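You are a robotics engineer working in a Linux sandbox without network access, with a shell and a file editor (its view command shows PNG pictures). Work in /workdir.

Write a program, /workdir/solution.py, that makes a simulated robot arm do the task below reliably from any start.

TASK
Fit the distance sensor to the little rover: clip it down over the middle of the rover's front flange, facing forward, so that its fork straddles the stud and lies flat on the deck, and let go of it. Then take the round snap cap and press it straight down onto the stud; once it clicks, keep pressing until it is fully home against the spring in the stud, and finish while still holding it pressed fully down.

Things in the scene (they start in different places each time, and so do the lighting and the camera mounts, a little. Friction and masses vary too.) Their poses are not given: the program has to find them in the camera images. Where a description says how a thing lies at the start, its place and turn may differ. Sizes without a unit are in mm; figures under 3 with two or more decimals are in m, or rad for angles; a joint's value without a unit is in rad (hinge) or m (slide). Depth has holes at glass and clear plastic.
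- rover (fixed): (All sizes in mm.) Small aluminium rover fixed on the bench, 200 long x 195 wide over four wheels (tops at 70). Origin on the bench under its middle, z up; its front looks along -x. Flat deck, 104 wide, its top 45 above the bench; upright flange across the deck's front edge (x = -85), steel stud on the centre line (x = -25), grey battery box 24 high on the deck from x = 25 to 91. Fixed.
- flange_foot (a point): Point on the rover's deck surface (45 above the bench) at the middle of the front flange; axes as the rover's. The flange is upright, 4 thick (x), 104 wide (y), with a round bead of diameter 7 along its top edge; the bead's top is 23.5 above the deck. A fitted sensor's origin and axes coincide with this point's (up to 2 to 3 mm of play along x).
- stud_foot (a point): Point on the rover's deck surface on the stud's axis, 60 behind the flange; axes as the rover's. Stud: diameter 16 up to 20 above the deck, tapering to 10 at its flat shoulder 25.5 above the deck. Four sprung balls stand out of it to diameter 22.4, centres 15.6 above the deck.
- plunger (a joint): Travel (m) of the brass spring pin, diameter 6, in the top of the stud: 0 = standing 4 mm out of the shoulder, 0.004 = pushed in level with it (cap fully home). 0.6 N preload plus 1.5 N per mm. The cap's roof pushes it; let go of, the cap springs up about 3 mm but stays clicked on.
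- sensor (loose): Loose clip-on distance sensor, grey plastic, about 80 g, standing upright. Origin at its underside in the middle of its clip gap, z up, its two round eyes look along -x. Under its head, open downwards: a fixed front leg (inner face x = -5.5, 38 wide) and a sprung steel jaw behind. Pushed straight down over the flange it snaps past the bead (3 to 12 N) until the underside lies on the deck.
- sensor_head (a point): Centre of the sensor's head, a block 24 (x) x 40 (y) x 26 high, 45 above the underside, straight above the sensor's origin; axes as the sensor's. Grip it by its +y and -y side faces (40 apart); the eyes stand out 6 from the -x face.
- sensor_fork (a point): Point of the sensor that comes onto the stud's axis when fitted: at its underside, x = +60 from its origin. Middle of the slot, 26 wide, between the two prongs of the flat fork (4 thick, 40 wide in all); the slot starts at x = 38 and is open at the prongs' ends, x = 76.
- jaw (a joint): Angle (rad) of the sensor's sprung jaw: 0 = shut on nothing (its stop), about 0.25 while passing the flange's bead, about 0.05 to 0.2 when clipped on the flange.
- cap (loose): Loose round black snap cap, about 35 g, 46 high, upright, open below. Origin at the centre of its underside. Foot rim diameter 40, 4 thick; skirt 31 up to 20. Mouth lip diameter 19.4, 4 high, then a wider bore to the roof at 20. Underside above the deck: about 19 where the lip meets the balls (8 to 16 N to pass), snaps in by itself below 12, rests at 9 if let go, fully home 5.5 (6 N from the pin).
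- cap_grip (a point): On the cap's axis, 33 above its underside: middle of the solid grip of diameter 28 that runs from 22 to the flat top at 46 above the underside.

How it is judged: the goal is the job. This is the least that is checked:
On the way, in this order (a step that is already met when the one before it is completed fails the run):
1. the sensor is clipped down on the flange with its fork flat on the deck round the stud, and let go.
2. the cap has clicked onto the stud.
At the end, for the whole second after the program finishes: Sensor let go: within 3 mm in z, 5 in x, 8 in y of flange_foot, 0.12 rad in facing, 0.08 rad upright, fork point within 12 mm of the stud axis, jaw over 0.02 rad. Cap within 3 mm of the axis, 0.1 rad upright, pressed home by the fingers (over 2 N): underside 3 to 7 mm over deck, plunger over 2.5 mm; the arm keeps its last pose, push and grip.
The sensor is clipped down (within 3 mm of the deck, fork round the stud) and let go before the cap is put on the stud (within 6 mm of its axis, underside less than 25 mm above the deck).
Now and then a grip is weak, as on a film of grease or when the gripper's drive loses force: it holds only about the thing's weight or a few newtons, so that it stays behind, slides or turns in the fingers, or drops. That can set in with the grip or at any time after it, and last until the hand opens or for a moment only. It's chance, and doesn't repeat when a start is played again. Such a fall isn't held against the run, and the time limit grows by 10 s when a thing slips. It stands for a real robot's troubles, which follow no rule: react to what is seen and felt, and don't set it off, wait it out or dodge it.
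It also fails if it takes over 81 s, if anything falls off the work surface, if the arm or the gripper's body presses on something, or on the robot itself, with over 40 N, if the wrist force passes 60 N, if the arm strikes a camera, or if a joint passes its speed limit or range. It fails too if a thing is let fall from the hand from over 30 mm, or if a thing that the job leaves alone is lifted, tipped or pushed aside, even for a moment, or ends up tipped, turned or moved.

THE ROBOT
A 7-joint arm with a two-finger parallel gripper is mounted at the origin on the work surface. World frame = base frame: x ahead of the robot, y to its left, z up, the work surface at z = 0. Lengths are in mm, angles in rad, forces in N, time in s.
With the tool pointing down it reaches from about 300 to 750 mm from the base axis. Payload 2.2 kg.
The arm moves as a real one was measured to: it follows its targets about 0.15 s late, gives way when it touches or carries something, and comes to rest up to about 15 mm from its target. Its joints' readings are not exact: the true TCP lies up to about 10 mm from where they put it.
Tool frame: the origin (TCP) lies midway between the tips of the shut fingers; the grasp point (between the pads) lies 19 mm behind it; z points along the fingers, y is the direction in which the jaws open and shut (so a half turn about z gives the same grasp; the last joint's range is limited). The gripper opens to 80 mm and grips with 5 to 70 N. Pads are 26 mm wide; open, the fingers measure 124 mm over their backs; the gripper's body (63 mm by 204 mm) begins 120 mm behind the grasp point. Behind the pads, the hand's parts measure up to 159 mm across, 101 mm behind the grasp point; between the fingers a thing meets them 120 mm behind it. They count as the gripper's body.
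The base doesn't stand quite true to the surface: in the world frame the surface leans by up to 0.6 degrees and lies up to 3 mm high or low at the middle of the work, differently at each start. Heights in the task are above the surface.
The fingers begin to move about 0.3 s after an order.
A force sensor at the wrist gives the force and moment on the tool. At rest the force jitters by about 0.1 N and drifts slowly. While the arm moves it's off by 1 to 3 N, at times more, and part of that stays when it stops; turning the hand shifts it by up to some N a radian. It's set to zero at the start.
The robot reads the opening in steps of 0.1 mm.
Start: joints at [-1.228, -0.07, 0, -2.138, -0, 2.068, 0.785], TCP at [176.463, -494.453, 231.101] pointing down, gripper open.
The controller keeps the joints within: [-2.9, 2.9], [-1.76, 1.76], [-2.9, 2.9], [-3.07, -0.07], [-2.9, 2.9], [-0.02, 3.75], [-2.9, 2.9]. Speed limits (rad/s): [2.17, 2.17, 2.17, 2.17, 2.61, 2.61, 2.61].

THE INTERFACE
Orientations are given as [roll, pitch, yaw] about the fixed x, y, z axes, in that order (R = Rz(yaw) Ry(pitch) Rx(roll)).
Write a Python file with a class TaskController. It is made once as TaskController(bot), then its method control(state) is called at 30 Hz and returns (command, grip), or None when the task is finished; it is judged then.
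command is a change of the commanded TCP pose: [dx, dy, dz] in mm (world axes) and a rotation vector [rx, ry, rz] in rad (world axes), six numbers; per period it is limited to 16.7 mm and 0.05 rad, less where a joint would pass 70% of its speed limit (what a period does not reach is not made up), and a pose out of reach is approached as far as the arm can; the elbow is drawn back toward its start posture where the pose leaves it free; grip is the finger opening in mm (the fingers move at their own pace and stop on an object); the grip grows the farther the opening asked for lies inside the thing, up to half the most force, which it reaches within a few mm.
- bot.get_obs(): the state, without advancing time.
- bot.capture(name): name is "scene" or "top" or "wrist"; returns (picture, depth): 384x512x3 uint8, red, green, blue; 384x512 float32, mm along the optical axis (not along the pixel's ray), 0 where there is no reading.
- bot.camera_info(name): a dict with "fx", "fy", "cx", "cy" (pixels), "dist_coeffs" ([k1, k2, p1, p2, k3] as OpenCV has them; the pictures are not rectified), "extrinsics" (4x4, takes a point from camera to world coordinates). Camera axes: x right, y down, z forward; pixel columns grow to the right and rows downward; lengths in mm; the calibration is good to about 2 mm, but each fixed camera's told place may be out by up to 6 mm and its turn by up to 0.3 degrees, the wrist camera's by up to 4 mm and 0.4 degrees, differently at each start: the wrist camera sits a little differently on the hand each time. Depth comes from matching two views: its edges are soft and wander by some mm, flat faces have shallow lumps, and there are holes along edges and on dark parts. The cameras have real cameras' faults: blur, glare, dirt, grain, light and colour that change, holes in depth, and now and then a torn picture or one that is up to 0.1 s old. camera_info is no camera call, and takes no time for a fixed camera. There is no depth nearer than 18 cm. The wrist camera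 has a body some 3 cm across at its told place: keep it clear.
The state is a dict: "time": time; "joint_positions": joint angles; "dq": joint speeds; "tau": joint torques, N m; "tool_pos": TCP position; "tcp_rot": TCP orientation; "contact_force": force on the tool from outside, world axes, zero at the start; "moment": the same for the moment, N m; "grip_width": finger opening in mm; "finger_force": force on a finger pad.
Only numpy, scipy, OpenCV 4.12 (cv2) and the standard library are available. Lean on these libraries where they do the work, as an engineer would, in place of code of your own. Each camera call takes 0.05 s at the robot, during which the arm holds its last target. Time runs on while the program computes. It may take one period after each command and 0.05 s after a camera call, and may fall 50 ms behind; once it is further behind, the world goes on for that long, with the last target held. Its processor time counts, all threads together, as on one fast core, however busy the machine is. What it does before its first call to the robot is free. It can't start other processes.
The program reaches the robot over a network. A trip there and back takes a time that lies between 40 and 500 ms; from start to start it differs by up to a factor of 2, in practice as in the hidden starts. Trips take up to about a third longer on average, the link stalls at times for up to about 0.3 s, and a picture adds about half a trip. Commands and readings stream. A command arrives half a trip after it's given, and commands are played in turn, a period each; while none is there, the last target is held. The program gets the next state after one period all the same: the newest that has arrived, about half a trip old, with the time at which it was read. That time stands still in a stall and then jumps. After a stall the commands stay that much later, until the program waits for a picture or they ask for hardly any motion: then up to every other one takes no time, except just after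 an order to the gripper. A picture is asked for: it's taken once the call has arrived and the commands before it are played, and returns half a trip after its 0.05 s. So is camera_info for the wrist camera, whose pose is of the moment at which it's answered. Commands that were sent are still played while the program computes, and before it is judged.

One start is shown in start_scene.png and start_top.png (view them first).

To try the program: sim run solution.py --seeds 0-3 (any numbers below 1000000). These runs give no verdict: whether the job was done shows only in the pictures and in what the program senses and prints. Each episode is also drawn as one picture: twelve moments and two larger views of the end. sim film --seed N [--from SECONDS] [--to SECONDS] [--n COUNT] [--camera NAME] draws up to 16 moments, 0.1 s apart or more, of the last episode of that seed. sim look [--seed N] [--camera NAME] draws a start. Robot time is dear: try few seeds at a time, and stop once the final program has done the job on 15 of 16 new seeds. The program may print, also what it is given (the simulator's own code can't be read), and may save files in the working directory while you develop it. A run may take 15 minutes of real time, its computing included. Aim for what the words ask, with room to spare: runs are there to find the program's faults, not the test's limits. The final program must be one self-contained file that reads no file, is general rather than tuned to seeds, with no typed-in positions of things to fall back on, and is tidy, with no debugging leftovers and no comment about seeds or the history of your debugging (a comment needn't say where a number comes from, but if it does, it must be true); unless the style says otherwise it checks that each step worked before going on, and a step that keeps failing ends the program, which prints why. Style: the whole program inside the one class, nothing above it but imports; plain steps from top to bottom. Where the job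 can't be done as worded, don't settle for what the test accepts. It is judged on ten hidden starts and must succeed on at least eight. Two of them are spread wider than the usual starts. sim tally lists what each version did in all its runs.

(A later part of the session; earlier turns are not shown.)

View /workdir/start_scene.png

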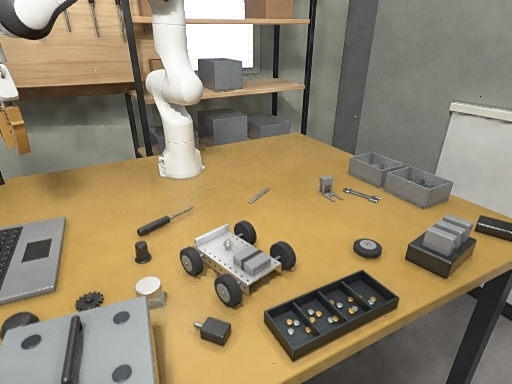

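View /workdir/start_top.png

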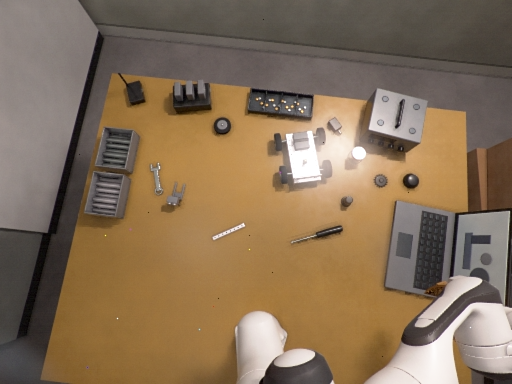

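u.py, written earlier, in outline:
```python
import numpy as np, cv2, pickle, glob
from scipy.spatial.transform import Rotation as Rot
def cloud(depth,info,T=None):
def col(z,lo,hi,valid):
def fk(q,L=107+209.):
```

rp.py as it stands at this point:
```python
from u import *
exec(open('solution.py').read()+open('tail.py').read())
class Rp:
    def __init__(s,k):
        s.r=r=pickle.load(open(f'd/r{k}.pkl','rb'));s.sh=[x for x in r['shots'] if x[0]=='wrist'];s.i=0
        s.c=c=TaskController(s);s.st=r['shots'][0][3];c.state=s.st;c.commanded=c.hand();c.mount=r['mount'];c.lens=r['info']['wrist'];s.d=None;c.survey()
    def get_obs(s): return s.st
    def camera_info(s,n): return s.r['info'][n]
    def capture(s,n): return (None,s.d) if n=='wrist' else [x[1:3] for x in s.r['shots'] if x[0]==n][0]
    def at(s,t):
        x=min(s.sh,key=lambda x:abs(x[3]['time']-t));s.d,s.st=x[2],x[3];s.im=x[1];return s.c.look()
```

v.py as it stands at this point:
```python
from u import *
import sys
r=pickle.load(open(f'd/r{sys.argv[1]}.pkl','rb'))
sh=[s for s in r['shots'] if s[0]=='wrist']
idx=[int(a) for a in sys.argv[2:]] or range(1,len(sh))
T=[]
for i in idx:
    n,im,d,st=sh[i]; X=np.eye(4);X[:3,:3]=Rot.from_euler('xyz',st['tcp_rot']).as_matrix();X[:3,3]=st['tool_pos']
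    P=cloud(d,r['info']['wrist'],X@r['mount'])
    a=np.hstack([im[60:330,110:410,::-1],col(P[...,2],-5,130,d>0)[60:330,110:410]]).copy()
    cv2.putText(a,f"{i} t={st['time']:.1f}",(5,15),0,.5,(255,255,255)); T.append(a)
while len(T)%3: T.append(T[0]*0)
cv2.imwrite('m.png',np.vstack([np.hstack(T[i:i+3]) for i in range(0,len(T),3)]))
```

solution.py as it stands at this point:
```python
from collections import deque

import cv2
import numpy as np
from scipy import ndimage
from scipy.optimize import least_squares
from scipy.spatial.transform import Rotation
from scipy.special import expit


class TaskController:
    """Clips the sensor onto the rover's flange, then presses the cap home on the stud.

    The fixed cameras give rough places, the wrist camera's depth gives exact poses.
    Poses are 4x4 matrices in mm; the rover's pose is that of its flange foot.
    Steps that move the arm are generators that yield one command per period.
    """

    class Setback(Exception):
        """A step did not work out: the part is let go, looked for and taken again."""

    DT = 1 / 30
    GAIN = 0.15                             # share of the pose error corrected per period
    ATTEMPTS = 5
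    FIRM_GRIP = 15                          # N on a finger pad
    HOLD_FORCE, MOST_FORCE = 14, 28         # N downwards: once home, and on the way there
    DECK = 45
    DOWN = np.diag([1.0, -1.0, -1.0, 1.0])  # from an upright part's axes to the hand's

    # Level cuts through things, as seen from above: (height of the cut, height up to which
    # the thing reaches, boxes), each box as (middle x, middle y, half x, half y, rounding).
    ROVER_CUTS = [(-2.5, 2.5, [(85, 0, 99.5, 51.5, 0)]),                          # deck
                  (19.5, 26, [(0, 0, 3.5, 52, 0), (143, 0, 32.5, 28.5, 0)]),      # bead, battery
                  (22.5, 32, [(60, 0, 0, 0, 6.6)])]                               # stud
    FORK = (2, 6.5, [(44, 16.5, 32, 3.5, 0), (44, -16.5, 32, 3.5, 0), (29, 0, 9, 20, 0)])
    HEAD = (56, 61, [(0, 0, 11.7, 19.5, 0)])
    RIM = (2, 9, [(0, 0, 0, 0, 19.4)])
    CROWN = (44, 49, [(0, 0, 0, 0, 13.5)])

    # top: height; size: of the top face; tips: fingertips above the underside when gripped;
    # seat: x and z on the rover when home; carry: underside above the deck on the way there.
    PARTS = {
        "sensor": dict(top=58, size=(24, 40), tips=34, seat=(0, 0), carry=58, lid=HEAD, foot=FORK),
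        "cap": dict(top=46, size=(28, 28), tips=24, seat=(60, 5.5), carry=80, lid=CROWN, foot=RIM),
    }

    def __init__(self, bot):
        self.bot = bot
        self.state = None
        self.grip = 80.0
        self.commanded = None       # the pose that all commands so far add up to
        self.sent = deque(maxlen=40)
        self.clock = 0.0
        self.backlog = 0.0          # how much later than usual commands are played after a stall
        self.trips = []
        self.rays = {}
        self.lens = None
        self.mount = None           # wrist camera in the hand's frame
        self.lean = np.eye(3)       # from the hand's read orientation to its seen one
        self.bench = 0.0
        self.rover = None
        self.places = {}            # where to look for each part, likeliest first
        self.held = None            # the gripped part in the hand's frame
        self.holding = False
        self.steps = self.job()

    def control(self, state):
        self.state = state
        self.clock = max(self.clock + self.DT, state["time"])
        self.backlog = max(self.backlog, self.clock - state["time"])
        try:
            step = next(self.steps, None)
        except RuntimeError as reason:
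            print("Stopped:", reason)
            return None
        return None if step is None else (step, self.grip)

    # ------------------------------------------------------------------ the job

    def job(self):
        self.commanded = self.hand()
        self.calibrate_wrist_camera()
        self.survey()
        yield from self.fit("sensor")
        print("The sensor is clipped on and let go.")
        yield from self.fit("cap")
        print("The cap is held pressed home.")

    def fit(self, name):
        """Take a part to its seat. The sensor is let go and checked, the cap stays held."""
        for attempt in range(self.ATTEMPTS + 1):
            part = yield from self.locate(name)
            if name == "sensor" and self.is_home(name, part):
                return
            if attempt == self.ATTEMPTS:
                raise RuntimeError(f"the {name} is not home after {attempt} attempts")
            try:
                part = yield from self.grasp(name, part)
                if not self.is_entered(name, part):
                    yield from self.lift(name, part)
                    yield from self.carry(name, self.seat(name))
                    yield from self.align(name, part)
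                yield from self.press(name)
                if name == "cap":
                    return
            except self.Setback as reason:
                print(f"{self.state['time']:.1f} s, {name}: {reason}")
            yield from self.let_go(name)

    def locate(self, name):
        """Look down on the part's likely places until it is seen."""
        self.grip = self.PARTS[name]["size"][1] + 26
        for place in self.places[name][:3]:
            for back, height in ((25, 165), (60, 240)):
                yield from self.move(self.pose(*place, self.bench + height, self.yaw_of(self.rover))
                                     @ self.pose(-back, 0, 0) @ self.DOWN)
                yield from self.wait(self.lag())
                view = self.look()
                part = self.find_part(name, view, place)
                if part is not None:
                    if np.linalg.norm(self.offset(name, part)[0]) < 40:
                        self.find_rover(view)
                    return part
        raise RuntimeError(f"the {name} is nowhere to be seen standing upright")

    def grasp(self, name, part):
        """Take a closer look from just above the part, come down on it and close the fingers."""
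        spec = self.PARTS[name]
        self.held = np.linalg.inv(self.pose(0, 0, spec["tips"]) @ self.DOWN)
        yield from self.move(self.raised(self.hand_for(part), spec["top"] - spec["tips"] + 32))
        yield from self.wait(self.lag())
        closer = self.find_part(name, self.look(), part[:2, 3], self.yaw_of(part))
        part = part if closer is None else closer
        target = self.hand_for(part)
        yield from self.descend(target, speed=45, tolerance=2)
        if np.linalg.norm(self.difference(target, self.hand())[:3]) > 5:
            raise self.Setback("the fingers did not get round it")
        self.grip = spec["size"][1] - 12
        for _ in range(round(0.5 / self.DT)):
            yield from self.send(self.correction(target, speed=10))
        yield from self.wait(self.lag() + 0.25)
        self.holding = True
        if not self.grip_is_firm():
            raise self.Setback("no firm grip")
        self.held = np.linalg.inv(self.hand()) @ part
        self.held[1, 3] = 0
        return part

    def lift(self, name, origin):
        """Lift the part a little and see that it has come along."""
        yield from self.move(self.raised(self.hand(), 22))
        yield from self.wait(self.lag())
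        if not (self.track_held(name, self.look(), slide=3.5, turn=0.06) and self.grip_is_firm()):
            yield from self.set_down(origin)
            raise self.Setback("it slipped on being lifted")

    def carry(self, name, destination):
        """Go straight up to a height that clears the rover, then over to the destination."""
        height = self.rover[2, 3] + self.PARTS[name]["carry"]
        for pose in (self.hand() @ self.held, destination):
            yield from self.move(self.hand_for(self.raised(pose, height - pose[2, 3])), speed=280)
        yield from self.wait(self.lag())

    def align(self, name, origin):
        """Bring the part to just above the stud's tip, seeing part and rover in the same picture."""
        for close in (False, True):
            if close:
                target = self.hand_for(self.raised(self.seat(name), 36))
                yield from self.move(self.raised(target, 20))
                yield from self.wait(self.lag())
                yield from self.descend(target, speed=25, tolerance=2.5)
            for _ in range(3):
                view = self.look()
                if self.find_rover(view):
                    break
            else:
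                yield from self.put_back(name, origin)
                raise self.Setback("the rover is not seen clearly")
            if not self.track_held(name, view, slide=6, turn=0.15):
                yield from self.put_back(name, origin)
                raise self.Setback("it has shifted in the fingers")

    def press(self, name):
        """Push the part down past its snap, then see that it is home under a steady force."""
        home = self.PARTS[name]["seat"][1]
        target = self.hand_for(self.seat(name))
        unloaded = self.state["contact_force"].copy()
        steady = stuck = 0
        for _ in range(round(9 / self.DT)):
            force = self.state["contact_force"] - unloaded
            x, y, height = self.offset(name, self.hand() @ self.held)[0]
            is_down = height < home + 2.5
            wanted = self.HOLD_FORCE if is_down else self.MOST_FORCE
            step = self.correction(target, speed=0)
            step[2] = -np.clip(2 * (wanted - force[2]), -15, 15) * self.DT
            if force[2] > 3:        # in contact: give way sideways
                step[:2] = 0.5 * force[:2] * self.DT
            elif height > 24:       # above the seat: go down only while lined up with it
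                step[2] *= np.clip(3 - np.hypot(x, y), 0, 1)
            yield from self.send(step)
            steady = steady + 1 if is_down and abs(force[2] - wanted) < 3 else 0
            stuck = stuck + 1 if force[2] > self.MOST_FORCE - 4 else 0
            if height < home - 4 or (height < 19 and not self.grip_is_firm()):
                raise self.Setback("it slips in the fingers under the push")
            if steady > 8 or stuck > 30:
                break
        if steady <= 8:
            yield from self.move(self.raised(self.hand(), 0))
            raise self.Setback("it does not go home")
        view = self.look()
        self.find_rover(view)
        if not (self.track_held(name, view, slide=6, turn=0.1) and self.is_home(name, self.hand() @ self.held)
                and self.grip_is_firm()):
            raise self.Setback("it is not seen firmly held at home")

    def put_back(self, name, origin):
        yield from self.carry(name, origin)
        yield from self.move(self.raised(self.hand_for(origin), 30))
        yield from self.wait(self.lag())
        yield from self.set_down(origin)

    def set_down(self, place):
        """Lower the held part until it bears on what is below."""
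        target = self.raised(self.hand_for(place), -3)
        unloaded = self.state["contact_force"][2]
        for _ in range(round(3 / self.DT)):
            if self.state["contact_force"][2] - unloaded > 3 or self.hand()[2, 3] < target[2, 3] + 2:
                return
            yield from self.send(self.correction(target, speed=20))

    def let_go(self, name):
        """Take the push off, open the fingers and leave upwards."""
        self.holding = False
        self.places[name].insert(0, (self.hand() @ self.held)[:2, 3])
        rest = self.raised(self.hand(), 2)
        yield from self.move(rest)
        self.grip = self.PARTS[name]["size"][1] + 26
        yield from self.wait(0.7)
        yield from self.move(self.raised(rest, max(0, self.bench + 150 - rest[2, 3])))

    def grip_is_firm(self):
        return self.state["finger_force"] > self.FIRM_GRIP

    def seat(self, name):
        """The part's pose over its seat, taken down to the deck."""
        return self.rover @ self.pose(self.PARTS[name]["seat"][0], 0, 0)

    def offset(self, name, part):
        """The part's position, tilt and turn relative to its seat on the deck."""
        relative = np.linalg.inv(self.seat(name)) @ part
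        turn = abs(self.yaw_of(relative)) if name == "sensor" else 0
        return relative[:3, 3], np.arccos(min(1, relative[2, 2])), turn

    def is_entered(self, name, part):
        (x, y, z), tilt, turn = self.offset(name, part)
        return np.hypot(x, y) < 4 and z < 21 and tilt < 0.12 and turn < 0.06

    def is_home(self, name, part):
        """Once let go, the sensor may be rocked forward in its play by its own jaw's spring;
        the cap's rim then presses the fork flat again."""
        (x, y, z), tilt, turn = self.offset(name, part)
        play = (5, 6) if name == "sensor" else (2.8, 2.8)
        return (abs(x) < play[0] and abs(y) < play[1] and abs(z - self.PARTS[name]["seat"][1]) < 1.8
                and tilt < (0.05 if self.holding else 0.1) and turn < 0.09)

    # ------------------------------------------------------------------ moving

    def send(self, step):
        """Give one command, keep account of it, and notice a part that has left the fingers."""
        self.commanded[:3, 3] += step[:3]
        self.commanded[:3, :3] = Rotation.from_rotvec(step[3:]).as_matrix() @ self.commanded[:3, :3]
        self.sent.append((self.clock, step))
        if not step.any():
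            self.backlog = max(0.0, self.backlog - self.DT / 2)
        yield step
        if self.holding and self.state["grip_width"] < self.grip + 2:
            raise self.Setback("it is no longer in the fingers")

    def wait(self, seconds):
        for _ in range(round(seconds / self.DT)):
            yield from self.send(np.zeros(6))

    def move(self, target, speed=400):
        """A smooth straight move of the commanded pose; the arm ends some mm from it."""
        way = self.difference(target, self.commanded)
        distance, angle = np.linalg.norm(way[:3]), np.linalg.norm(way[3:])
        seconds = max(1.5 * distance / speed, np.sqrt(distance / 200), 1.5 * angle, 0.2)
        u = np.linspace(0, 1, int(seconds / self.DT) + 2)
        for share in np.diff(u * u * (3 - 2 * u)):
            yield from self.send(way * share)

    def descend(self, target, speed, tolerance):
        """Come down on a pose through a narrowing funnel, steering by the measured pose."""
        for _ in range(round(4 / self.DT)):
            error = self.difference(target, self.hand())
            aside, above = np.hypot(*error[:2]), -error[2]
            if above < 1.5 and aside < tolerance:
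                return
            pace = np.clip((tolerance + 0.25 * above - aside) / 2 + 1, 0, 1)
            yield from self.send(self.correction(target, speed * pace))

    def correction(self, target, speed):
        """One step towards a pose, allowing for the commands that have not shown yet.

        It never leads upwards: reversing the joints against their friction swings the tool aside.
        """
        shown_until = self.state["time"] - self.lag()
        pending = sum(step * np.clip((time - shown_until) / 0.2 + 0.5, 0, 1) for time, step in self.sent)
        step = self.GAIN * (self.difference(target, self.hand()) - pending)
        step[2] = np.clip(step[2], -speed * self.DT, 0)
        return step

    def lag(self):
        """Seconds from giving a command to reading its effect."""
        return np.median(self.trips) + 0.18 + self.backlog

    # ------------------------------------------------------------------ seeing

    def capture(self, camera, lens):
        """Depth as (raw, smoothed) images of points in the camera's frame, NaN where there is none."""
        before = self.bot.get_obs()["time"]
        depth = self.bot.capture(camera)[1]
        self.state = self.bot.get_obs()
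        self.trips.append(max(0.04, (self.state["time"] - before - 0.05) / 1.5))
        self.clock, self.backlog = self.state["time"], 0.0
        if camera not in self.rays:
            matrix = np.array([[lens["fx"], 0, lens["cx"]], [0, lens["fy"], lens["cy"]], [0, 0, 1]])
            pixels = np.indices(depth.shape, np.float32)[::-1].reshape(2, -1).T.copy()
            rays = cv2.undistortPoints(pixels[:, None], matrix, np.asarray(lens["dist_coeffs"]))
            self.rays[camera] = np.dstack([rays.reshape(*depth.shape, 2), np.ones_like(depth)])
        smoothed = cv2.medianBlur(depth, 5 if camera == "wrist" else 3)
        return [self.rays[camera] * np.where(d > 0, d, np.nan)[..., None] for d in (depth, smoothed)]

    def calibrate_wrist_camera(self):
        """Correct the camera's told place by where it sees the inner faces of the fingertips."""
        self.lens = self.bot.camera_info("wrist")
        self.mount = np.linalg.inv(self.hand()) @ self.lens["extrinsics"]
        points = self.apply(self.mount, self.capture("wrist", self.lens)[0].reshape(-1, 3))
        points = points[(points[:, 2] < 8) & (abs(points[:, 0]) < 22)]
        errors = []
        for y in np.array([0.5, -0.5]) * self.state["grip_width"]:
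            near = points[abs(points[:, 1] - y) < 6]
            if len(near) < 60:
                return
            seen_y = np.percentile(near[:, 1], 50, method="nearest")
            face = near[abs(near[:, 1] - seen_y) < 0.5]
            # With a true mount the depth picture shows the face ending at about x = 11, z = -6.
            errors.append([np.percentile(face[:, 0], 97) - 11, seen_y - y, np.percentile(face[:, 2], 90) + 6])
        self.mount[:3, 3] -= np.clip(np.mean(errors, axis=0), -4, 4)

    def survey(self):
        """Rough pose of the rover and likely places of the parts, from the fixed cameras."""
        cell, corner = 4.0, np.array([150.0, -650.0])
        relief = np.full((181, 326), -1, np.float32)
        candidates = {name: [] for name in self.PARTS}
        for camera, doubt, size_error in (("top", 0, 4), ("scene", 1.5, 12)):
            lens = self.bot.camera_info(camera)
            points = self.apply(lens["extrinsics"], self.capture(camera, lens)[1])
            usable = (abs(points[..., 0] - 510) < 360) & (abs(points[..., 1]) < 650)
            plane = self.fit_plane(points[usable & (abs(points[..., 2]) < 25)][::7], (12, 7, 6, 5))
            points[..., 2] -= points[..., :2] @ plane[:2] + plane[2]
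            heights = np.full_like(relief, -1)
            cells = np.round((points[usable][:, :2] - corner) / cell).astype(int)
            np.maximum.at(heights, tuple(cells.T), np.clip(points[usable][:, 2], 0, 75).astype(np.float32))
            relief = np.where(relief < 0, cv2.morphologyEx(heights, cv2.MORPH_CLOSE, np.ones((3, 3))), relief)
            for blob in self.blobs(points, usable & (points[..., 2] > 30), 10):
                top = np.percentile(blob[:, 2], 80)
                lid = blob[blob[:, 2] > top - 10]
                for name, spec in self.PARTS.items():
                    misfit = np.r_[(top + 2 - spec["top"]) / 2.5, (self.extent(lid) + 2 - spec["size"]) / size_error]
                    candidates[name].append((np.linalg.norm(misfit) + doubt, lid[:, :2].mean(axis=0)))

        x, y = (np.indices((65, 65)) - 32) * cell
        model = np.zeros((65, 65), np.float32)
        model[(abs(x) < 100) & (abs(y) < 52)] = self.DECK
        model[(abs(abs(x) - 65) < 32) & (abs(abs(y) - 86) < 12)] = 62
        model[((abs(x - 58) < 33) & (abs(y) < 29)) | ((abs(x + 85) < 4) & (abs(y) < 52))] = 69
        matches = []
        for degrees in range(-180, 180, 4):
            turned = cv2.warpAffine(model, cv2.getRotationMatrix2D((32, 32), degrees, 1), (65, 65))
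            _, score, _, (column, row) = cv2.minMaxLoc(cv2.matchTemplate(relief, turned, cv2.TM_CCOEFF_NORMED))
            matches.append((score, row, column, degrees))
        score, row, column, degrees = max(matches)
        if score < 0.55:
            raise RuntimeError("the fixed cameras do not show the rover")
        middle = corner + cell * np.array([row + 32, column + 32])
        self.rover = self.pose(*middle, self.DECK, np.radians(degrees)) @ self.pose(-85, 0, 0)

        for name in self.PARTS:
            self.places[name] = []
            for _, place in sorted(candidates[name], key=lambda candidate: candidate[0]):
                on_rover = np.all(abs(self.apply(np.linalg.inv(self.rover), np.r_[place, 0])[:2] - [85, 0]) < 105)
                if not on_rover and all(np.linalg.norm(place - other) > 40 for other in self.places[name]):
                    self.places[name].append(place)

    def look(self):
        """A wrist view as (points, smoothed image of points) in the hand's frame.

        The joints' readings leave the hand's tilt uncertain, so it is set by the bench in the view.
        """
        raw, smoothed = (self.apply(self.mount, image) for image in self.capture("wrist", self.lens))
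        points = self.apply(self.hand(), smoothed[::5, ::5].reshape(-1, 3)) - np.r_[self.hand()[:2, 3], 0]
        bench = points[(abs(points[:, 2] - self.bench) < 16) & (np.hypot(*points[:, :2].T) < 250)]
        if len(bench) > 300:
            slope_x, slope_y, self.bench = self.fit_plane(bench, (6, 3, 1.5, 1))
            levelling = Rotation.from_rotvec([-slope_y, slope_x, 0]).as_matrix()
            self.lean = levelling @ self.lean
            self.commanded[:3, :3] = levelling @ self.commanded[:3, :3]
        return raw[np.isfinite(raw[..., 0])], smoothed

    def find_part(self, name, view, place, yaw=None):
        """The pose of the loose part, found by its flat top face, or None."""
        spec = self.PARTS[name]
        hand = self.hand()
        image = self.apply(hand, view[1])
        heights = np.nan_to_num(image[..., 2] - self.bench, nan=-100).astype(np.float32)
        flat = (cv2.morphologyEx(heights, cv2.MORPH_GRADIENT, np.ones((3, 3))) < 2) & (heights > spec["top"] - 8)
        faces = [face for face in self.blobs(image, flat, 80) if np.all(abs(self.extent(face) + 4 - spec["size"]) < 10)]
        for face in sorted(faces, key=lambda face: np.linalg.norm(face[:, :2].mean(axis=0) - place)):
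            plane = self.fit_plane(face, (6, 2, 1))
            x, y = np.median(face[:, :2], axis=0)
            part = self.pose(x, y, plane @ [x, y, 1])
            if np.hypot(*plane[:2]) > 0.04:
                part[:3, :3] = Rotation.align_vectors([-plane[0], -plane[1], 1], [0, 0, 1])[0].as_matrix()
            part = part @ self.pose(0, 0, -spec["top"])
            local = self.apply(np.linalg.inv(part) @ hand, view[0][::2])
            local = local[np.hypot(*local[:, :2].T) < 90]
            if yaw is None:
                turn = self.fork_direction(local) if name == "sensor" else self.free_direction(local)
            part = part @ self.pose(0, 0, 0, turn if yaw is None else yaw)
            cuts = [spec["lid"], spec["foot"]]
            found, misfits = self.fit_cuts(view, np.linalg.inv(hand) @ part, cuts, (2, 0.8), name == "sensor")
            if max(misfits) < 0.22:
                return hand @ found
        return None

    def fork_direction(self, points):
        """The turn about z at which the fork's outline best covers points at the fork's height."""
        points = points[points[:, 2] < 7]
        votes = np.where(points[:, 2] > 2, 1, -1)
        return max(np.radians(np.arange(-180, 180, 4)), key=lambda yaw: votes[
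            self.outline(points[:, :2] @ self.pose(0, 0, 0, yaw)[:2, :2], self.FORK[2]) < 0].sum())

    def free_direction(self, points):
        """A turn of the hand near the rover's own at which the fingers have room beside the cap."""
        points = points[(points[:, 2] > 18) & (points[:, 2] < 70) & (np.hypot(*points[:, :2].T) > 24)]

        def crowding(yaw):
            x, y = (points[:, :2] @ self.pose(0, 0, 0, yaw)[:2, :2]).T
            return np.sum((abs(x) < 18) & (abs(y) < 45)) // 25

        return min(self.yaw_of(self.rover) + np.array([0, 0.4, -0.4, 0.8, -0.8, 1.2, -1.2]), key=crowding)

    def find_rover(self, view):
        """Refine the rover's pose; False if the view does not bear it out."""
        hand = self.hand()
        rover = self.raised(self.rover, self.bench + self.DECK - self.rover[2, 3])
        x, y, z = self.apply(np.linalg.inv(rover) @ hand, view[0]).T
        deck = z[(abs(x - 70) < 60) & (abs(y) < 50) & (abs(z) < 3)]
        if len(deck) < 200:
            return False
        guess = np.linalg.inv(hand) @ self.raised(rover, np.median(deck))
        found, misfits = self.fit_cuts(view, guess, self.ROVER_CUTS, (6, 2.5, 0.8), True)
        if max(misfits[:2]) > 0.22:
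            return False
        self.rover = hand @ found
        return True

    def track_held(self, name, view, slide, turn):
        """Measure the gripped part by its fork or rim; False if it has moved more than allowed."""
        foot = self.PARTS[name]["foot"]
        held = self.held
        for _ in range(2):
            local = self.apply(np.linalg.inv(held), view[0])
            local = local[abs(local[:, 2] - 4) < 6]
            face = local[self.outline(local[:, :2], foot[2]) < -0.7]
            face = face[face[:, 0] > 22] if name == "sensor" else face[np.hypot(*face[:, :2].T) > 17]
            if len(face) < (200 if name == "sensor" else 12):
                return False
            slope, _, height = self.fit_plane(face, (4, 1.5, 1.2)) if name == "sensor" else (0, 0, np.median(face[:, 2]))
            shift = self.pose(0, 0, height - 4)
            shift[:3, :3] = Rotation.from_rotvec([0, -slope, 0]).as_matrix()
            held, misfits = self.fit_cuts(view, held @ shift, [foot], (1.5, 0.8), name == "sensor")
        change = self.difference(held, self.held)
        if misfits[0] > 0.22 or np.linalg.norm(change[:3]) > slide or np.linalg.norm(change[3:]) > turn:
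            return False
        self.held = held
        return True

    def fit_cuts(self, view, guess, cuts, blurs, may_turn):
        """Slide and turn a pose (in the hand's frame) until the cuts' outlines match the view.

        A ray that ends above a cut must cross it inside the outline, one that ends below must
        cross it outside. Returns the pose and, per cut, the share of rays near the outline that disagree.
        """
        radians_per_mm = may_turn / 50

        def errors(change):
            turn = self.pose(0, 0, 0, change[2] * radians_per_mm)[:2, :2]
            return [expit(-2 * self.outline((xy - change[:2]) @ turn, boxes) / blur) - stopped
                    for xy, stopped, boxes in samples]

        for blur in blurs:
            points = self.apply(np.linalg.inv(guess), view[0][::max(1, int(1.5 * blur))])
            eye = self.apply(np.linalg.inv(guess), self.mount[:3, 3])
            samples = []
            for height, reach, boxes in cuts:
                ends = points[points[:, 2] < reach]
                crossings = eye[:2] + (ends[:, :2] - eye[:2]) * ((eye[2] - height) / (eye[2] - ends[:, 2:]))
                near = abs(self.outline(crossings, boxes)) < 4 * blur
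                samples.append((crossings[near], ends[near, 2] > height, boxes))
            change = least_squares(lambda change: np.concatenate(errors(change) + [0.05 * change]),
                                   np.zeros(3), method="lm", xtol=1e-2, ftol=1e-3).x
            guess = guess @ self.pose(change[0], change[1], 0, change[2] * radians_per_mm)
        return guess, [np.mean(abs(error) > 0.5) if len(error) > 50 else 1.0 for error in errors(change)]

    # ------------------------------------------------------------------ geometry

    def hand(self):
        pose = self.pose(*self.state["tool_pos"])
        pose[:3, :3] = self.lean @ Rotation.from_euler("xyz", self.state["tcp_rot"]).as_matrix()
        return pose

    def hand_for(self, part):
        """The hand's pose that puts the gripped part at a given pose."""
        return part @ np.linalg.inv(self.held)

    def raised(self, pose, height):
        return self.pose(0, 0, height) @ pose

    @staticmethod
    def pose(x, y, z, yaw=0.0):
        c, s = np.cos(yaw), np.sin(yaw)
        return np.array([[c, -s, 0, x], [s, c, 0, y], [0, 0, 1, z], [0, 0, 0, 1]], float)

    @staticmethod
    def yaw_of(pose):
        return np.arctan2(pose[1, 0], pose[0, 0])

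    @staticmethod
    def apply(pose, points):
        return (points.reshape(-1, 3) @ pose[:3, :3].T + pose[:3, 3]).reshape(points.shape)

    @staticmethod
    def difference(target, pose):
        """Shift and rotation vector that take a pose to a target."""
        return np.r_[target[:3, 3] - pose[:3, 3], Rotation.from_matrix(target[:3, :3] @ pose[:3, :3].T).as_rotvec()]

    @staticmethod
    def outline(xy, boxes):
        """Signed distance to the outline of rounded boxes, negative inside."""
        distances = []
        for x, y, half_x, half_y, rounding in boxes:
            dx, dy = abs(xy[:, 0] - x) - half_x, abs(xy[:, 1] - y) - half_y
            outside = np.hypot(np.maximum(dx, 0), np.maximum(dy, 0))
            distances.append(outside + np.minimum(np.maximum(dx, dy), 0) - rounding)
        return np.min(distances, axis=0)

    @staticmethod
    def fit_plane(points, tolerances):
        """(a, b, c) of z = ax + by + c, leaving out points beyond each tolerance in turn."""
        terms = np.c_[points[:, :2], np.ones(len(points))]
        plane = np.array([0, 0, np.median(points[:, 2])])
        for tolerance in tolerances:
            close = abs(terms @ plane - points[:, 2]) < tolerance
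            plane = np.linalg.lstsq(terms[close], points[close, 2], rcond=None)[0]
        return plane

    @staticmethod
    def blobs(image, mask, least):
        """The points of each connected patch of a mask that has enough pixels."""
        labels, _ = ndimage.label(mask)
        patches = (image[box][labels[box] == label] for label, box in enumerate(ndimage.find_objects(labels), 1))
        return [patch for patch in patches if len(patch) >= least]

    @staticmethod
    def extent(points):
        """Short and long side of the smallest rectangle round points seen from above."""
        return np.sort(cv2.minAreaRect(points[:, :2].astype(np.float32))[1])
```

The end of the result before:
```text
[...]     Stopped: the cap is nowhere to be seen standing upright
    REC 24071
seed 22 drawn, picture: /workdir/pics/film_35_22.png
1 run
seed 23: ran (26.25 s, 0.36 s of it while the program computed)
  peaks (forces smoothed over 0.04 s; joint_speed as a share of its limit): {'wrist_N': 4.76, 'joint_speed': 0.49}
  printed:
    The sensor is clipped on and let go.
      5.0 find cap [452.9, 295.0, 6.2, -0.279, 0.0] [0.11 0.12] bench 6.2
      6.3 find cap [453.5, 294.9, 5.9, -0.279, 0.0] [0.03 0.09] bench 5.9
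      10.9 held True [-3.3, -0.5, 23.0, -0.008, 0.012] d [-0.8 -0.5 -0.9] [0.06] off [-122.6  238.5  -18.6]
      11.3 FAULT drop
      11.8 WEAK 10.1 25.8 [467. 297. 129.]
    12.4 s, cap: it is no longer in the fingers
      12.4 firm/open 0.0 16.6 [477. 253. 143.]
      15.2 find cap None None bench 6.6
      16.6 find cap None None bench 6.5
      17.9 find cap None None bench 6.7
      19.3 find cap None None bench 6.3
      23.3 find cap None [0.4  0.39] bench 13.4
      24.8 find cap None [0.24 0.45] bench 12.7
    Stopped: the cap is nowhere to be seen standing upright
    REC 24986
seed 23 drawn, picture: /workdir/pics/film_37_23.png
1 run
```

```bash
cd /workdir; sed -i 's/im\[60:330,110:410,::-1\],col(P\[...,2\],-5,130,d>0)\[60:330,110:410\]/im[0:300,56:456,::-1],col(P[...,2],-5,100,d>0)[0:300,56:456]/; s/%3/%2/; s/i+3/i+2/; s/len(T),3/len(T),2/' v.py; python3 v.py 27393 7 8; cp m.png a.png; python3 v.py 24071 4 5; cp m.png b.png; python3 v.py 24986 4 5; python3 -c "
import cv2,numpy as np
cv2.imwrite('m.png',np.vstack([cv2.imread(f) for f in ('a.png','b.png','m.png')]))"; sim film --seed 23 --from 11.6 --to 13.1 --n 16
```

View /workdir/m.png

```text
picture: /workdir/pics/part_1_23.png
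```

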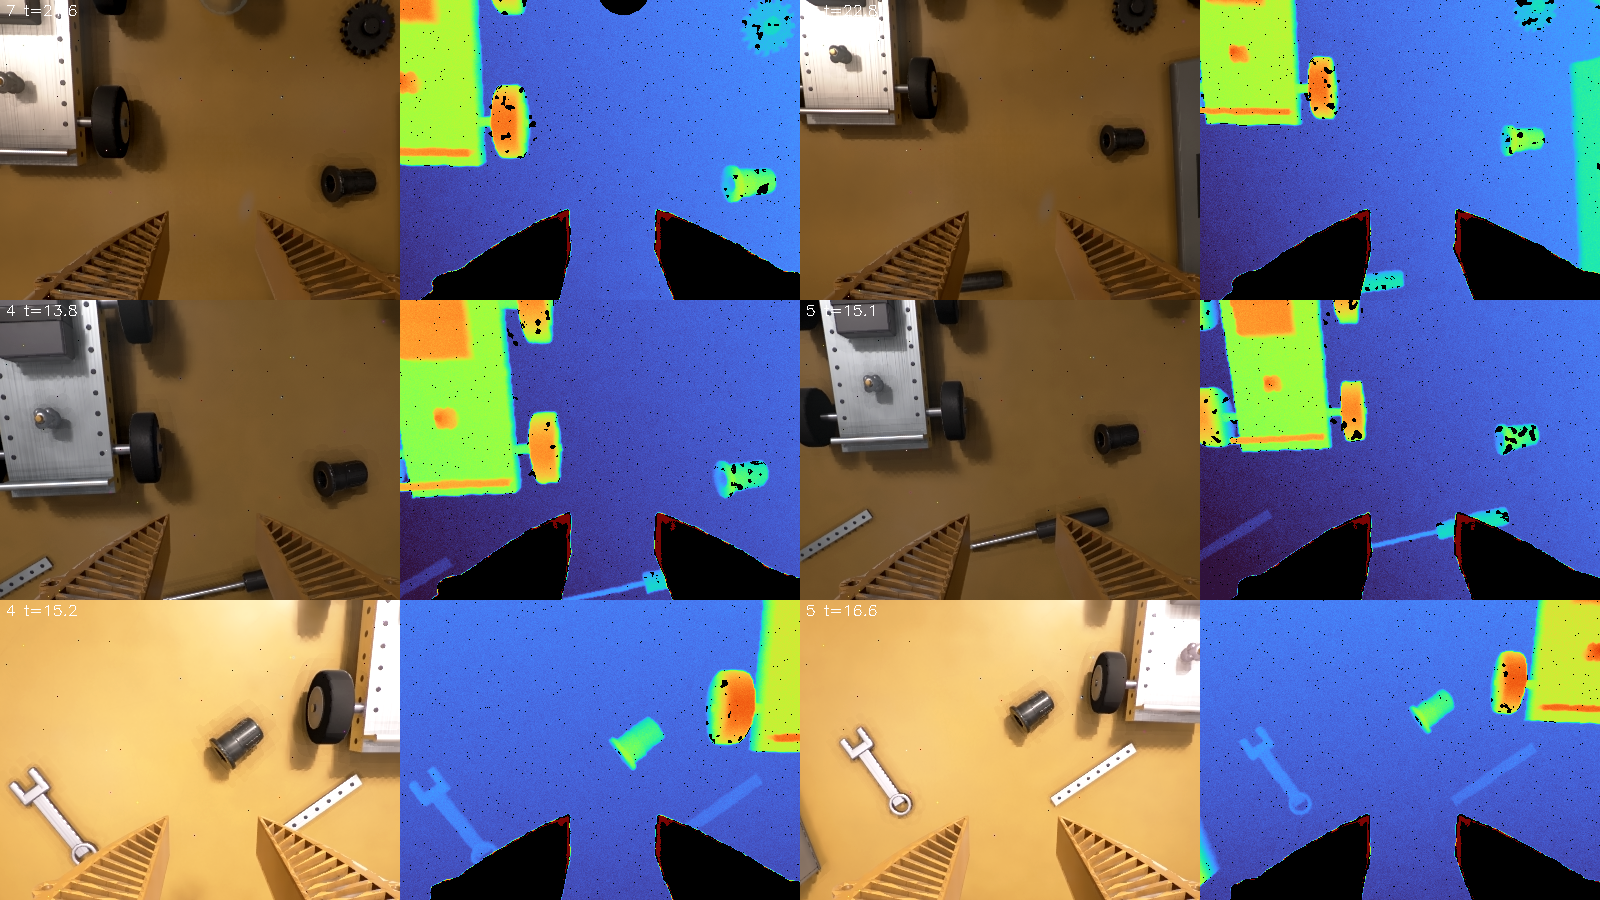

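```bash
cd /workdir; cat > t7.py <<'E'
from u import *
q0=np.array([-1.228,-0.07,0,-2.138,0,2.068,0.785]);lo=np.array([-2.9,-1.76,-2.9,-3.07,-2.9,-.02,-2.9]);hi=np.array([2.9,1.76,2.9,-.07,2.9,3.75,2.9]);vm=np.array([2.17]*4+[2.61]*3)
S=np.array([1e-3]*3+[1]*3)
def go(q,p,R,n):
    T,_=fk(q,312.3);p0=T[:3,3];R0=Rot.from_matrix(T[:3,:3]);w=(R*R0.inv()).as_rotvec();pk=0;mg=9
    for i in range(1,n+1):
        u=i/n;u=u*u*(3-2*u);T,J=fk(q,312.3);J=J*S[:,None]
        e=np.r_[p0+(p-p0)*u-T[:3,3],(Rot.from_rotvec(w*u)*R0*Rot.from_matrix(T[:3,:3]).inv()).as_rotvec()]*S
        Ji=np.linalg.pinv(J);d=Ji@e+(np.eye(7)-Ji@J)@(q0-q)*0.015;q=q+d;pk=max(pk,np.max(abs(d)*30/vm));mg=min(mg,np.min(q-lo),np.min(hi-q))
    return q,pk,mg
D=Rot.from_euler('x',np.pi)
for r in (380,460,540,620):
  qa=go(q0,np.array([r*.92,r*.39,165.]),Rot.from_euler('z',.4)*D,60)[0]
  for tilt in (-.9,.9):
    row=[]
    for yaw in np.arange(-2.0,2.01,.5):
        R=Rot.from_euler('z',.4+yaw)*Rot.from_euler('y',tilt)*D;p=np.array([r*.92,r*.39,15.])
        q,pk,mg=go(qa,p+[0,0,60],R,int(45*np.linalg.norm((R*(Rot.from_euler('z',.4)*D).inv()).as_rotvec())));q,_,m2=go(q,p,R,30)
        wr=p-312*R.as_matrix()[:,2];row.append('%4.0f %.2f %5.2f'%(np.hypot(*wr[:2]),pk,min(mg,m2)))
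    print(r,'%4.1f'%tilt,' |'.join(row))
E
python3 t7.py
```

```text
380 -0.9  530 0.46  0.19 | 437 0.52  0.19 | 322 0.62  0.03 | 203 1.71 -0.14 | 135 4.88 -1.09 | 202 2.44 -0.03 | 322 0.88  0.09 | 437 0.64  0.22 | 530 0.52  0.31
380  0.9  356 0.16  0.32 | 466 0.23  0.40 | 551 0.38  0.40 | 606 0.59  0.40 | 624 0.74  0.40 | 606 0.68  0.40 | 552 0.49  0.40 | 466 0.37  0.40 | 356 0.27  0.32
460 -0.9  604 0.50  0.21 | 505 0.51  0.40 | 387 0.60  0.23 | 272 1.32 -0.04 | 215 21.08 -0.85 | 272 1.78  0.23 | 387 0.91  0.33 | 505 0.65  0.45 | 604 0.51  0.54
460  0.9  421 0.20  0.52 | 535 0.21  0.63 | 626 0.35  0.63 | 684 0.53  0.63 | 704 0.64  0.63 | 684 0.57  0.63 | 627 0.40  0.63 | 536 0.34  0.63 | 422 0.30  0.54
540 -0.9  679 0.61 -0.57 | 577 0.78 -0.54 | 457 1.15 -0.52 | 346 2.04  0.05 | 295 19.50  0.01 | 345 1.81  0.47 | 456 0.94  0.56 | 576 0.66  0.69 | 679 0.51  0.68
540  0.9  491 0.22  0.74 | 608 0.18  0.89 | 702 0.29  0.80 | 763 0.58  0.53 | 784 6.02 -0.24 | 763 0.59  0.54 | 703 0.31  0.81 | 608 0.23  0.89 | 491 0.22  0.77
620 -0.9  755 0.51 -0.36 | 650 0.64 -0.38 | 529 0.88 -0.39 | 422 1.54 -0.39 | 375 36.01 -1.89 | 421 0.60  0.10 | 529 0.62  0.56 | 649 0.53  0.60 | 755 0.44  0.48
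620  0.9  563 0.22  0.98 | 682 0.18  0.86 | 779 0.38  0.45 | 842 54.20 -28.09 | 864 109.66 -42.88 | 842 364.49 -273.82 | 779 0.40  0.46 | 682 0.21  0.88 | 564 0.19  1.02
```

```bash
cd /workdir; cp solution.py v2.py; python3 - <<'E'
s=open('solution.py').read()
def rep(a,b):
    global s
    assert s.count(a)==1,(s.count(a),a)
    s=s.replace(a,b)
def between(a,b,new):
    global s
    i=s.index(a);j=s.index(b,i);s=s[:i]+new+s[j:]
between("    # top: height; size","    def __init__",'''    # Rough solid shapes, as stacks of (from height, to height, boxes).
    SENSOR = [(0, 4, FORK[2]), (0, 32, [(2.5, 0, 11.5, 20, 0)]), (32, 58, [(0, 0, 12, 20, 0)]),
              (37, 53, [(-15, 0, 3, 18, 0)])]
    CAP = [(0, 4, [(0, 0, 0, 0, 20)]), (0, 21, [(0, 0, 0, 0, 15.5)]), (0, 46, [(0, 0, 0, 0, 14)])]
    ROVER = [(-45, 0, [(85, 0, 100, 52, 0), (20, 0, 5, 90, 0), (150, 0, 5, 90, 0)]),
             (-45, 25, [(20, 86, 35, 12, 0), (20, -86, 35, 12, 0), (150, 86, 35, 12, 0), (150, -86, 35, 12, 0)]),
             (0, 25, [(0, 0, 3.5, 52, 0), (143, 0, 33, 29, 0)]), (0, 30, [(60, 0, 0, 0, 11)])]
    HAND = [(-35, 0, [(0, 0, 13, 38, 0)]), (-100, -35, [(0, 0, 18, 56, 0)]),
            (-300, -100, [(0, 0, 40, 102, 0)]), (-205, -165, [(70, 0, 20, 25, 0)])]

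    # top: height; size: of the top face; tips: fingertips above the underside when gripped;
    # seat: x and z on the rover when home; carry: underside above the deck on the way there.
    PARTS = {
        "sensor": dict(top=58, size=(24, 40), tips=34, seat=(0, 0), carry=58, lid=HEAD, foot=FORK, solid=SENSOR),
        "cap": dict(top=46, size=(28, 28), tips=24, seat=(60, 5.5), carry=80, lid=CROWN, foot=RIM, solid=CAP),
    }

''')
rep('''        self.places = {}            # where to look for each part, likeliest first
''','''        self.clutter = None         # points of all that stood on the bench at the start
        self.places = {}            # where to look for each part, likeliest first
        self.starts = {}            # where each part was first found: a free spot once it is gone
''')
between("    def fit(self, name):","    def lift(self","""    def fit(self, name):
        \"\"\"Take a part to its seat. The sensor is let go and checked, the cap stays held.\"\"\"
        for attempt in range(self.ATTEMPTS + 1):
            part, view = yield from self.locate(name)
            if name == "sensor" and self.is_home(name, part):
                return
            if attempt == self.ATTEMPTS:
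                raise RuntimeError(f"the {name} is not home after {attempt} attempts")
            try:
                if self.is_standing(part):
                    yield from self.install(name, part)
                    if name == "cap":
                        return
                else:
                    yield from self.stand_up(name, part, view)
            except self.Setback as reason:
                print(f"{self.state['time']:.1f} s, {name}: {reason}")
            yield from self.let_go(name)

    def locate(self, name):
        \"\"\"Look down on the part's likely places until it is seen; returns its pose and the view.\"\"\"
        self.grip = self.opening(name)
        for place in self.places[name][:3]:
            for back, height in ((25, 165), (60, 240)):
                yield from self.move(self.pose(*place, self.bench + height, self.yaw_of(self.rover))
                                     @ self.pose(-back, 0, 0) @ self.DOWN)
                yield from self.wait(self.lag())
                view = self.look()
                if np.linalg.norm(place - self.seat("cap")[:2, 3]) < 120:
                    self.find_rover(view)
                part = self.find_standing(name, view, place)
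                if part is None and name in self.starts:
                    part = self.find_fallen(name, view, place)
                if part is not None:
                    self.starts.setdefault(name, part[:2, 3])
                    return part, view
        raise RuntimeError(f"the {name} is nowhere to be seen")

    def install(self, name, part):
        spec = self.PARTS[name]
        self.held = np.linalg.inv(self.pose(0, 0, spec["tips"]) @ self.DOWN)
        view = yield from self.hover(part)
        closer = self.find_standing(name, view, part[:2, 3], self.yaw_of(part))
        part = part if closer is None else closer
        yield from self.grasp(part, spec["size"][1])
        if not self.is_entered(name, part):
            yield from self.lift(name, part)
            yield from self.carry(name, self.seat(name))
            yield from self.align(name, part)
        yield from self.press(name)

    def hover(self, part):
        \"\"\"Go to just above the grasp and take a closer look.\"\"\"
        yield from self.move(self.raised(self.hand_for(part), 55))
        yield from self.wait(self.lag())
        return self.look()

    def grasp(self, part, width):
        target = self.hand_for(part)
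        yield from self.descend(target, speed=45, tolerance=2)
        if np.linalg.norm(self.difference(target, self.hand())[:3]) > 5:
            raise self.Setback("the fingers did not get round it")
        self.grip = width - 12
        for _ in range(round(0.5 / self.DT)):
            yield from self.send(self.correction(target, speed=10))
        yield from self.wait(self.lag() + 0.25)
        self.holding = True
        if not self.grip_is_firm():
            raise self.Setback("no firm grip")
        sideways = self.held[1, 3]
        self.held = np.linalg.inv(self.hand()) @ part
        self.held[1, 3] = sideways      # the fingers centre the part

""")
rep('''        self.grip = self.PARTS[name]["size"][1] + 26
        yield from self.wait(0.7)''','''        self.grip = self.opening(name)
        yield from self.wait(0.7)''')
between("    def put_back(self","    def set_down",'''    def put_back(self, name, place):
        yield from self.carry(name, place)
        yield from self.move(self.raised(self.hand_for(place), 30))
        yield from self.wait(self.lag())
        yield from self.set_down(place)

''')
rep("self.raised(self.hand_for(place), -3)","self.raised(self.hand_for(place), -8)")
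rep('''    def grip_is_firm(self):''','''    def opening(self, name):
        return self.PARTS[name]["size"][1] + 26

    def grip_is_firm(self):''')
rep('''    def is_entered(self''','''    def is_standing(self, part):
        """Upright enough, and facing so, that it can be taken by its top."""
        return part[2, 2] > 0.75 and self.is_reachable(part @ self.DOWN, slack=200)

    def is_entered(self''')
rep('''    # ------------------------------------------------------------------ moving
''','''    # ------------------------------------------------------------------ a part that fell over

    def stand_up(self, name, part, view):
        """Take the part to its free spot and put it down upright, or else handier for that."""
        print(f"{self.state['time']:.1f} s, {name}: it has fallen over or faces backwards")
        self.held, width, destination = self.plan_regrasp(name, part, view)
        yield from self.move(self.raised(self.hand_for(part), 110))
        view = yield from self.hover(part)
        closer = self.find_fallen(name, view, part[:2, 3])
        if closer is not None:
            middle = np.array([0, 0, self.PARTS[name]["top"] - 12])
            part = self.pose(*(self.apply(closer, middle) - self.apply(part, middle))) @ part
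        yield from self.grasp(part, width)
        yield from self.put_back(name, destination)

    def plan_regrasp(self, name, part, view):
        """(part in the hand, width gripped, where to put it): the hand leans one way to take a
        lying part and the other way to stand it up. Without room for that, it is moved as it lies."""
        spot = self.starts[name]
        clutter = self.clutter[np.linalg.norm(self.clutter[:, :2] - spot, axis=1) > 45] + [0, 0, self.bench]
        around = self.apply(self.hand(), view[0][view[0][:, 2] > 10][::9])
        around = around[(around[:, 2] > self.bench + 8) & (self.distance(around, part, self.PARTS[name]["solid"]) > 8)]
        turns = [self.pose(*spot, self.bench, yaw) for yaw in np.radians(range(0, 360, 20))]

        def options(part, obstacles, lean, destinations):
            for held, width in self.grips(name, part, lean):
                start = part @ np.linalg.inv(held)
                if self.is_reachable(start) and self.distance(obstacles, start, self.HAND).min(initial=99) > 3:
                    ends = [(end @ np.linalg.inv(held), end) for end in destinations]
                    for hand, end in sorted(ends, key=lambda e: np.linalg.norm(self.difference(e[0], start)[3:])):
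                        if (self.is_reachable(hand) and np.linalg.norm(self.difference(hand, start)[3:]) < 2.6
                                and self.distance(clutter, hand, self.HAND).min() > 12
                                and self.distance(clutter, end, self.PARTS[name]["solid"]).min() > 12):
                            yield held, width, end

        uprights = [turn for turn in turns if self.is_standing(turn) or name == "cap"]
        for plan in options(part, around, 1, uprights):
            return plan
        lying = self.pose(-part[0, 3], -part[1, 3], 20 - part[2, 3]) @ part
        for plan in options(part, around, 0, [turn @ lying for turn in turns]):
            if any(options(plan[2], clutter, 1, uprights)):
                return plan
        raise RuntimeError(f"the {name} lies where the hand cannot stand it up")

    def grips(self, name, part, lean):
        """Both ways round to grip a part's top with level jaws, the hand upright (lean 0) or
        halfway to the part's own axis (lean 1), each as (part in the hand, width gripped)."""
        if part[2, 2] < -0.5:
            return
        if name == "cap":
            jaws, width, middle = np.cross(part[:3, 2], [0, 0, 1]), 28, [0, 0, 35]
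        elif abs(part[2, 1]) < 0.6:
            jaws, width, middle = part[:3, 1], 40, [0, 0, 45]
        else:
            jaws, width, middle = part[:3, 0], 30, [-3, 0, 45]
        for y in (jaws / np.linalg.norm(jaws), -jaws / np.linalg.norm(jaws)):
            x = np.cross([0, 0, 1] + lean * part[:3, 2], y)
            hand = np.eye(4)
            hand[:3, :3] = np.c_[x / np.linalg.norm(x), y, np.cross(x / np.linalg.norm(x), y)]
            hand[:3, 3] = self.apply(part, np.array(middle)) + (9 - 5 * lean) * hand[:3, 2]
            yield np.linalg.inv(hand) @ part, width

    @staticmethod
    def is_reachable(hand, slack=40):
        """Rule of thumb: the wrist neither too far out nor drawn in, the last joint within range."""
        wrist = (hand[:3, 3] - 312 * hand[:3, 2])[:2]
        heading = np.angle(complex(-hand[1, 1], hand[0, 1]) / complex(*wrist))
        reach = np.linalg.norm(hand[:2, 3])
        return reach - slack < np.linalg.norm(wrist) < 690 + slack and -1.85 < heading < 2.2

    # ------------------------------------------------------------------ moving
''')
rep('''            heights = np.full_like(relief, -1)
''','''            if camera == "top":
                self.clutter = points[usable & (points[..., 2] > 14)][::3]
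            heights = np.full_like(relief, -1)
''')
rep('''            self.commanded[:3, :3] = levelling @ self.commanded[:3, :3]
''','''            self.commanded[:3, :3] = levelling @ self.commanded[:3, :3]
        gap = self.difference(self.commanded, self.hand())
        if np.linalg.norm(gap[:3]) > 35 or np.linalg.norm(gap[3:]) > 0.15:     # the arm has cut commands short
            self.commanded = self.hand()
''')
rep('''    def find_part(self, name, view, place, yaw=None):
        """The pose of the loose part, found by its flat top face, or None."""''','''    def find_standing(self, name, view, place, yaw=None):
        """The pose of a more or less upright part, found by its flat top face, or None."""''')
rep('''    def find_rover(self, view):''','''    def find_fallen(self, name, view, place):
        """The pose of a part in any attitude, fitted to a heap of points that is new, or None."""
        solid = self.PARTS[name]["solid"]
        seen = view[1][::2, ::2]
        image = self.apply(self.hand(), seen)
        heights = image[..., 2] - self.bench
        steps = (ndimage.maximum_filter(np.nan_to_num(heights, nan=-999), 2)
                 - ndimage.minimum_filter(np.nan_to_num(heights, nan=999), 2))
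        loose = (heights > 5) & (steps < 8) & (seen[..., 2] > 10)
        known = self.ROVER + self.SENSOR if name == "cap" else self.ROVER
        loose[loose] = self.distance(image[loose], self.rover, known) > 4
        image[~loose] = np.nan
        heaps = [heap[np.isfinite(heap[:, 0])] for heap in self.blobs(image, ndimage.binary_dilation(loose), 100)]
        old = self.clutter[np.linalg.norm(self.clutter[:, :2] - self.starts[name], axis=1) > 45] + [0, 0, self.bench]
        for heap in sorted(heaps, key=lambda heap: np.linalg.norm(heap[:, :2].mean(axis=0) - place)):
            centre = np.median(heap, axis=0)
            if not 30 < self.extent(heap)[1] < 105 or np.sum(np.all(abs(old - centre) < [15, 15, 8], axis=1)) > 5:
                continue
            heap = heap[::max(1, len(heap) // 150)]

            def placed(p):
                pose = self.pose(*p[:3])
                pose[:3, :3] = Rotation.from_euler("zyz", p[3:] / 25).as_matrix()
                return pose @ self.pose(0, 0, -0.55 * self.PARTS[name]["top"])

            guesses = [np.r_[centre - [0, 0, 12], 25 * np.radians([roll, 90, yaw])] for yaw in range(0, 360, 45)
                       for roll in (range(0, 360, 90) if name == "sensor" else [0])]
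            fits = [least_squares(lambda p: self.distance(heap, placed(p), solid), guess, loss="soft_l1", max_nfev=12)
                    for guess in guesses]
            best = min(fits, key=lambda fit: fit.cost)
            if np.mean(abs(best.fun) < 1.5) > 0.75:
                return placed(best.x)
        return None

    def find_rover(self, view):''')
rep('''    @staticmethod
    def fit_plane(''','''    def distance(self, points, pose, solid):
        """Signed distance from points to a solid shape at a pose, negative inside."""
        local = (points - pose[:3, 3]) @ pose[:3, :3]
        return np.min([self.corner_distance(self.outline(local[:, :2], boxes),
                                            np.maximum(low - local[:, 2], local[:, 2] - high))
                       for low, high, boxes in solid], axis=0)

    @staticmethod
    def corner_distance(a, b):
        """Signed distance to a corner, from the signed distances to its two sides."""
        return np.hypot(np.maximum(a, 0), np.maximum(b, 0)) + np.minimum(np.maximum(a, b), 0)

    @staticmethod
    def fit_plane(''')
between('''    @staticmethod
    def outline(''','''    def distance(''','''    def outline(self, xy, boxes):
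        """Signed distance to the outline of rounded boxes, negative inside."""
        return np.min([self.corner_distance(abs(xy[:, 0] - x) - half_x, abs(xy[:, 1] - y) - half_y) - rounding
                       for x, y, half_x, half_y, rounding in boxes], axis=0)

''')
rep("ATTEMPTS = 5","ATTEMPTS = 7")
open('solution.py','w').write(s)
t=open('tail.py').read().replace('find_part','find_standing')
t+='''    def find_fallen(s,*a):
        r=super().find_fallen(*a); s._p('FALLEN',None if r is None else (r[:3,3].round(1),r[:3,2].round(2),r[:3,0].round(2))); return r
    def plan_regrasp(s,n,p,v):
        r=super().plan_regrasp(n,p,v); a=p@np.linalg.inv(r[0]); b=r[2]@np.linalg.inv(r[0]); s._p('PLAN',a[:3,3].round(),a[:3,2].round(2),a[:3,0].round(2),'->',b[:3,3].round(),b[:3,2].round(2),b[:3,0].round(2),'up',r[2][2,2].round(2)); return r
'''
open('tail.py','w').write(t)
E
cat > t8.py <<'E'
from rp import *
import time
for k,n,ts in (('27393','cap',(21.6,22.8,26.5)),('24071','cap',(13.8,15.1,20,21.4)),('24986','cap',(15.2,16.6,23.3)),('23364','sensor',(15.5,16.9))):
    R=Rp(k);c=R.c;c.starts={n:c.places[n][0]};print(k)
    for t in ts:
        v=R.at(t);pl=c.hand()[:2,3]
        if np.linalg.norm(pl-c.seat('cap')[:2,3])<120: c.find_rover(v)
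        t0=time.process_time();p=c.find_fallen(n,v,pl);t1=time.process_time()
        if p is not None:
            try: c.plan_regrasp(n,p,v)
            except RuntimeError as e: print(e)
        print('   cpu %.2f %.2f'%(t1-t0,time.process_time()-t1))
E
OMP_NUM_THREADS=1 python3 t8.py
```

```text
27393
  21.6 FALLEN (array([ 465.5, -365. ,   27.9]), array([-0.22, -0.97, -0.15]), array([-0.37,  0.22, -0.9 ]))
  21.6 PLAN [ 458. -399.   14.] [ 0.  0. -1.] [-0.22 -0.98  0.  ] -> [ 412. -271.   13.] [ 0.  0. -1.] [-0.54 -0.84  0.  ] up -0.15
   cpu 0.32 0.03
  22.8 FALLEN (array([ 466.1, -365.8,   27.5]), array([-0.24, -0.96, -0.13]), array([-0.81,  0.12,  0.58]))
  22.8 PLAN [ 458. -400.   14.] [ 0. -0. -1.] [-0.24 -0.97 -0.  ] -> [ 412. -271.   14.] [ 0. -0. -1.] [-0.56 -0.83 -0.  ] up -0.13
   cpu 0.31 0.03
  26.5 FALLEN (array([ 466.3, -366.5,   28.9]), array([-0.23, -0.97, -0.12]), array([ 0.95, -0.19, -0.24]))
  26.5 PLAN [ 458. -400.   16.] [-0. -0. -1.] [-0.23 -0.97  0.  ] -> [ 435. -276.   16.] [-0. -0. -1.] [ 0.12 -0.99  0.  ] up -0.12
   cpu 0.16 0.03
24071
  13.8 FALLEN (array([ 515.6, -222.4,   23.1]), array([ 0.22, -0.96, -0.15]), array([ 0.51,  0.25, -0.82]))
  13.8 PLAN [ 523. -256.    9.] [-0. -0. -1.] [ 0.22 -0.98  0.  ] -> [ 486. -217.    8.] [-0. -0. -1.] [ 0.22 -0.98  0.  ] up -0.15
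   cpu 0.10 0.01
  15.1 FALLEN (array([ 515.9, -223.6,   24.4]), array([ 0.22, -0.96, -0.17]), array([-0.11,  0.15, -0.98]))
  15.1 PLAN [ 523. -257.    9.] [ 0. -0. -1.] [ 0.22 -0.98  0.  ] -> [ 486. -217.    8.] [ 0. -0. -1.] [ 0.22 -0.98  0.  ] up -0.17
   cpu 0.15 0.02
  20.0 FALLEN (array([ 515.9, -224.9,   26.9]), array([ 0.2 , -0.97, -0.15]), array([ 0.57,  0.24, -0.78]))
  20.0 PLAN [ 523. -259.   13.] [ 0.  0. -1.] [ 0.21 -0.98 -0.  ] -> [ 486. -218.   12.] [ 0.  0. -1.] [ 0.21 -0.98 -0.  ] up -0.15
   cpu 0.25 0.01
  21.4 FALLEN (array([ 515. , -225.4,   26.3]), array([ 0.2 , -0.96, -0.17]), array([-0.94, -0.14, -0.33]))
  21.4 PLAN [ 522. -259.   11.] [-0. -0. -1.] [ 0.21 -0.98  0.  ] -> [ 486. -217.   10.] [-0. -0. -1.] [ 0.21 -0.98  0.  ] up -0.17
   cpu 0.26 0.01
24986
  15.2 FALLEN (array([483.1, 242.1,  26.5]), array([ 0.36, -0.92, -0.14]), array([-0.73, -0.18, -0.66]))
the cap lies where the hand cannot stand it up
   cpu 0.11 0.01
  16.6 FALLEN (array([482.3, 241.2,  26.5]), array([ 0.39, -0.91, -0.14]), array([-0.79, -0.4 ,  0.46]))
  16.6 PLAN [496. 209.  13.] [ 0. -0. -1.] [ 0.39 -0.92 -0.  ] -> [462. 262.  13.] [ 0. -0. -1.] [ 0.39 -0.92 -0.  ] up -0.14
   cpu 0.13 0.02
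  23.3 FALLEN None
   cpu 0.22 0.00
23364
  15.5 rover True [412.2, 146.3, 45.1, -0.34] [0.05 0.08 0.28]
  15.5 FALLEN None
   cpu 0.01 0.00
  16.9 FALLEN None
   cpu 1.21 0.00
```

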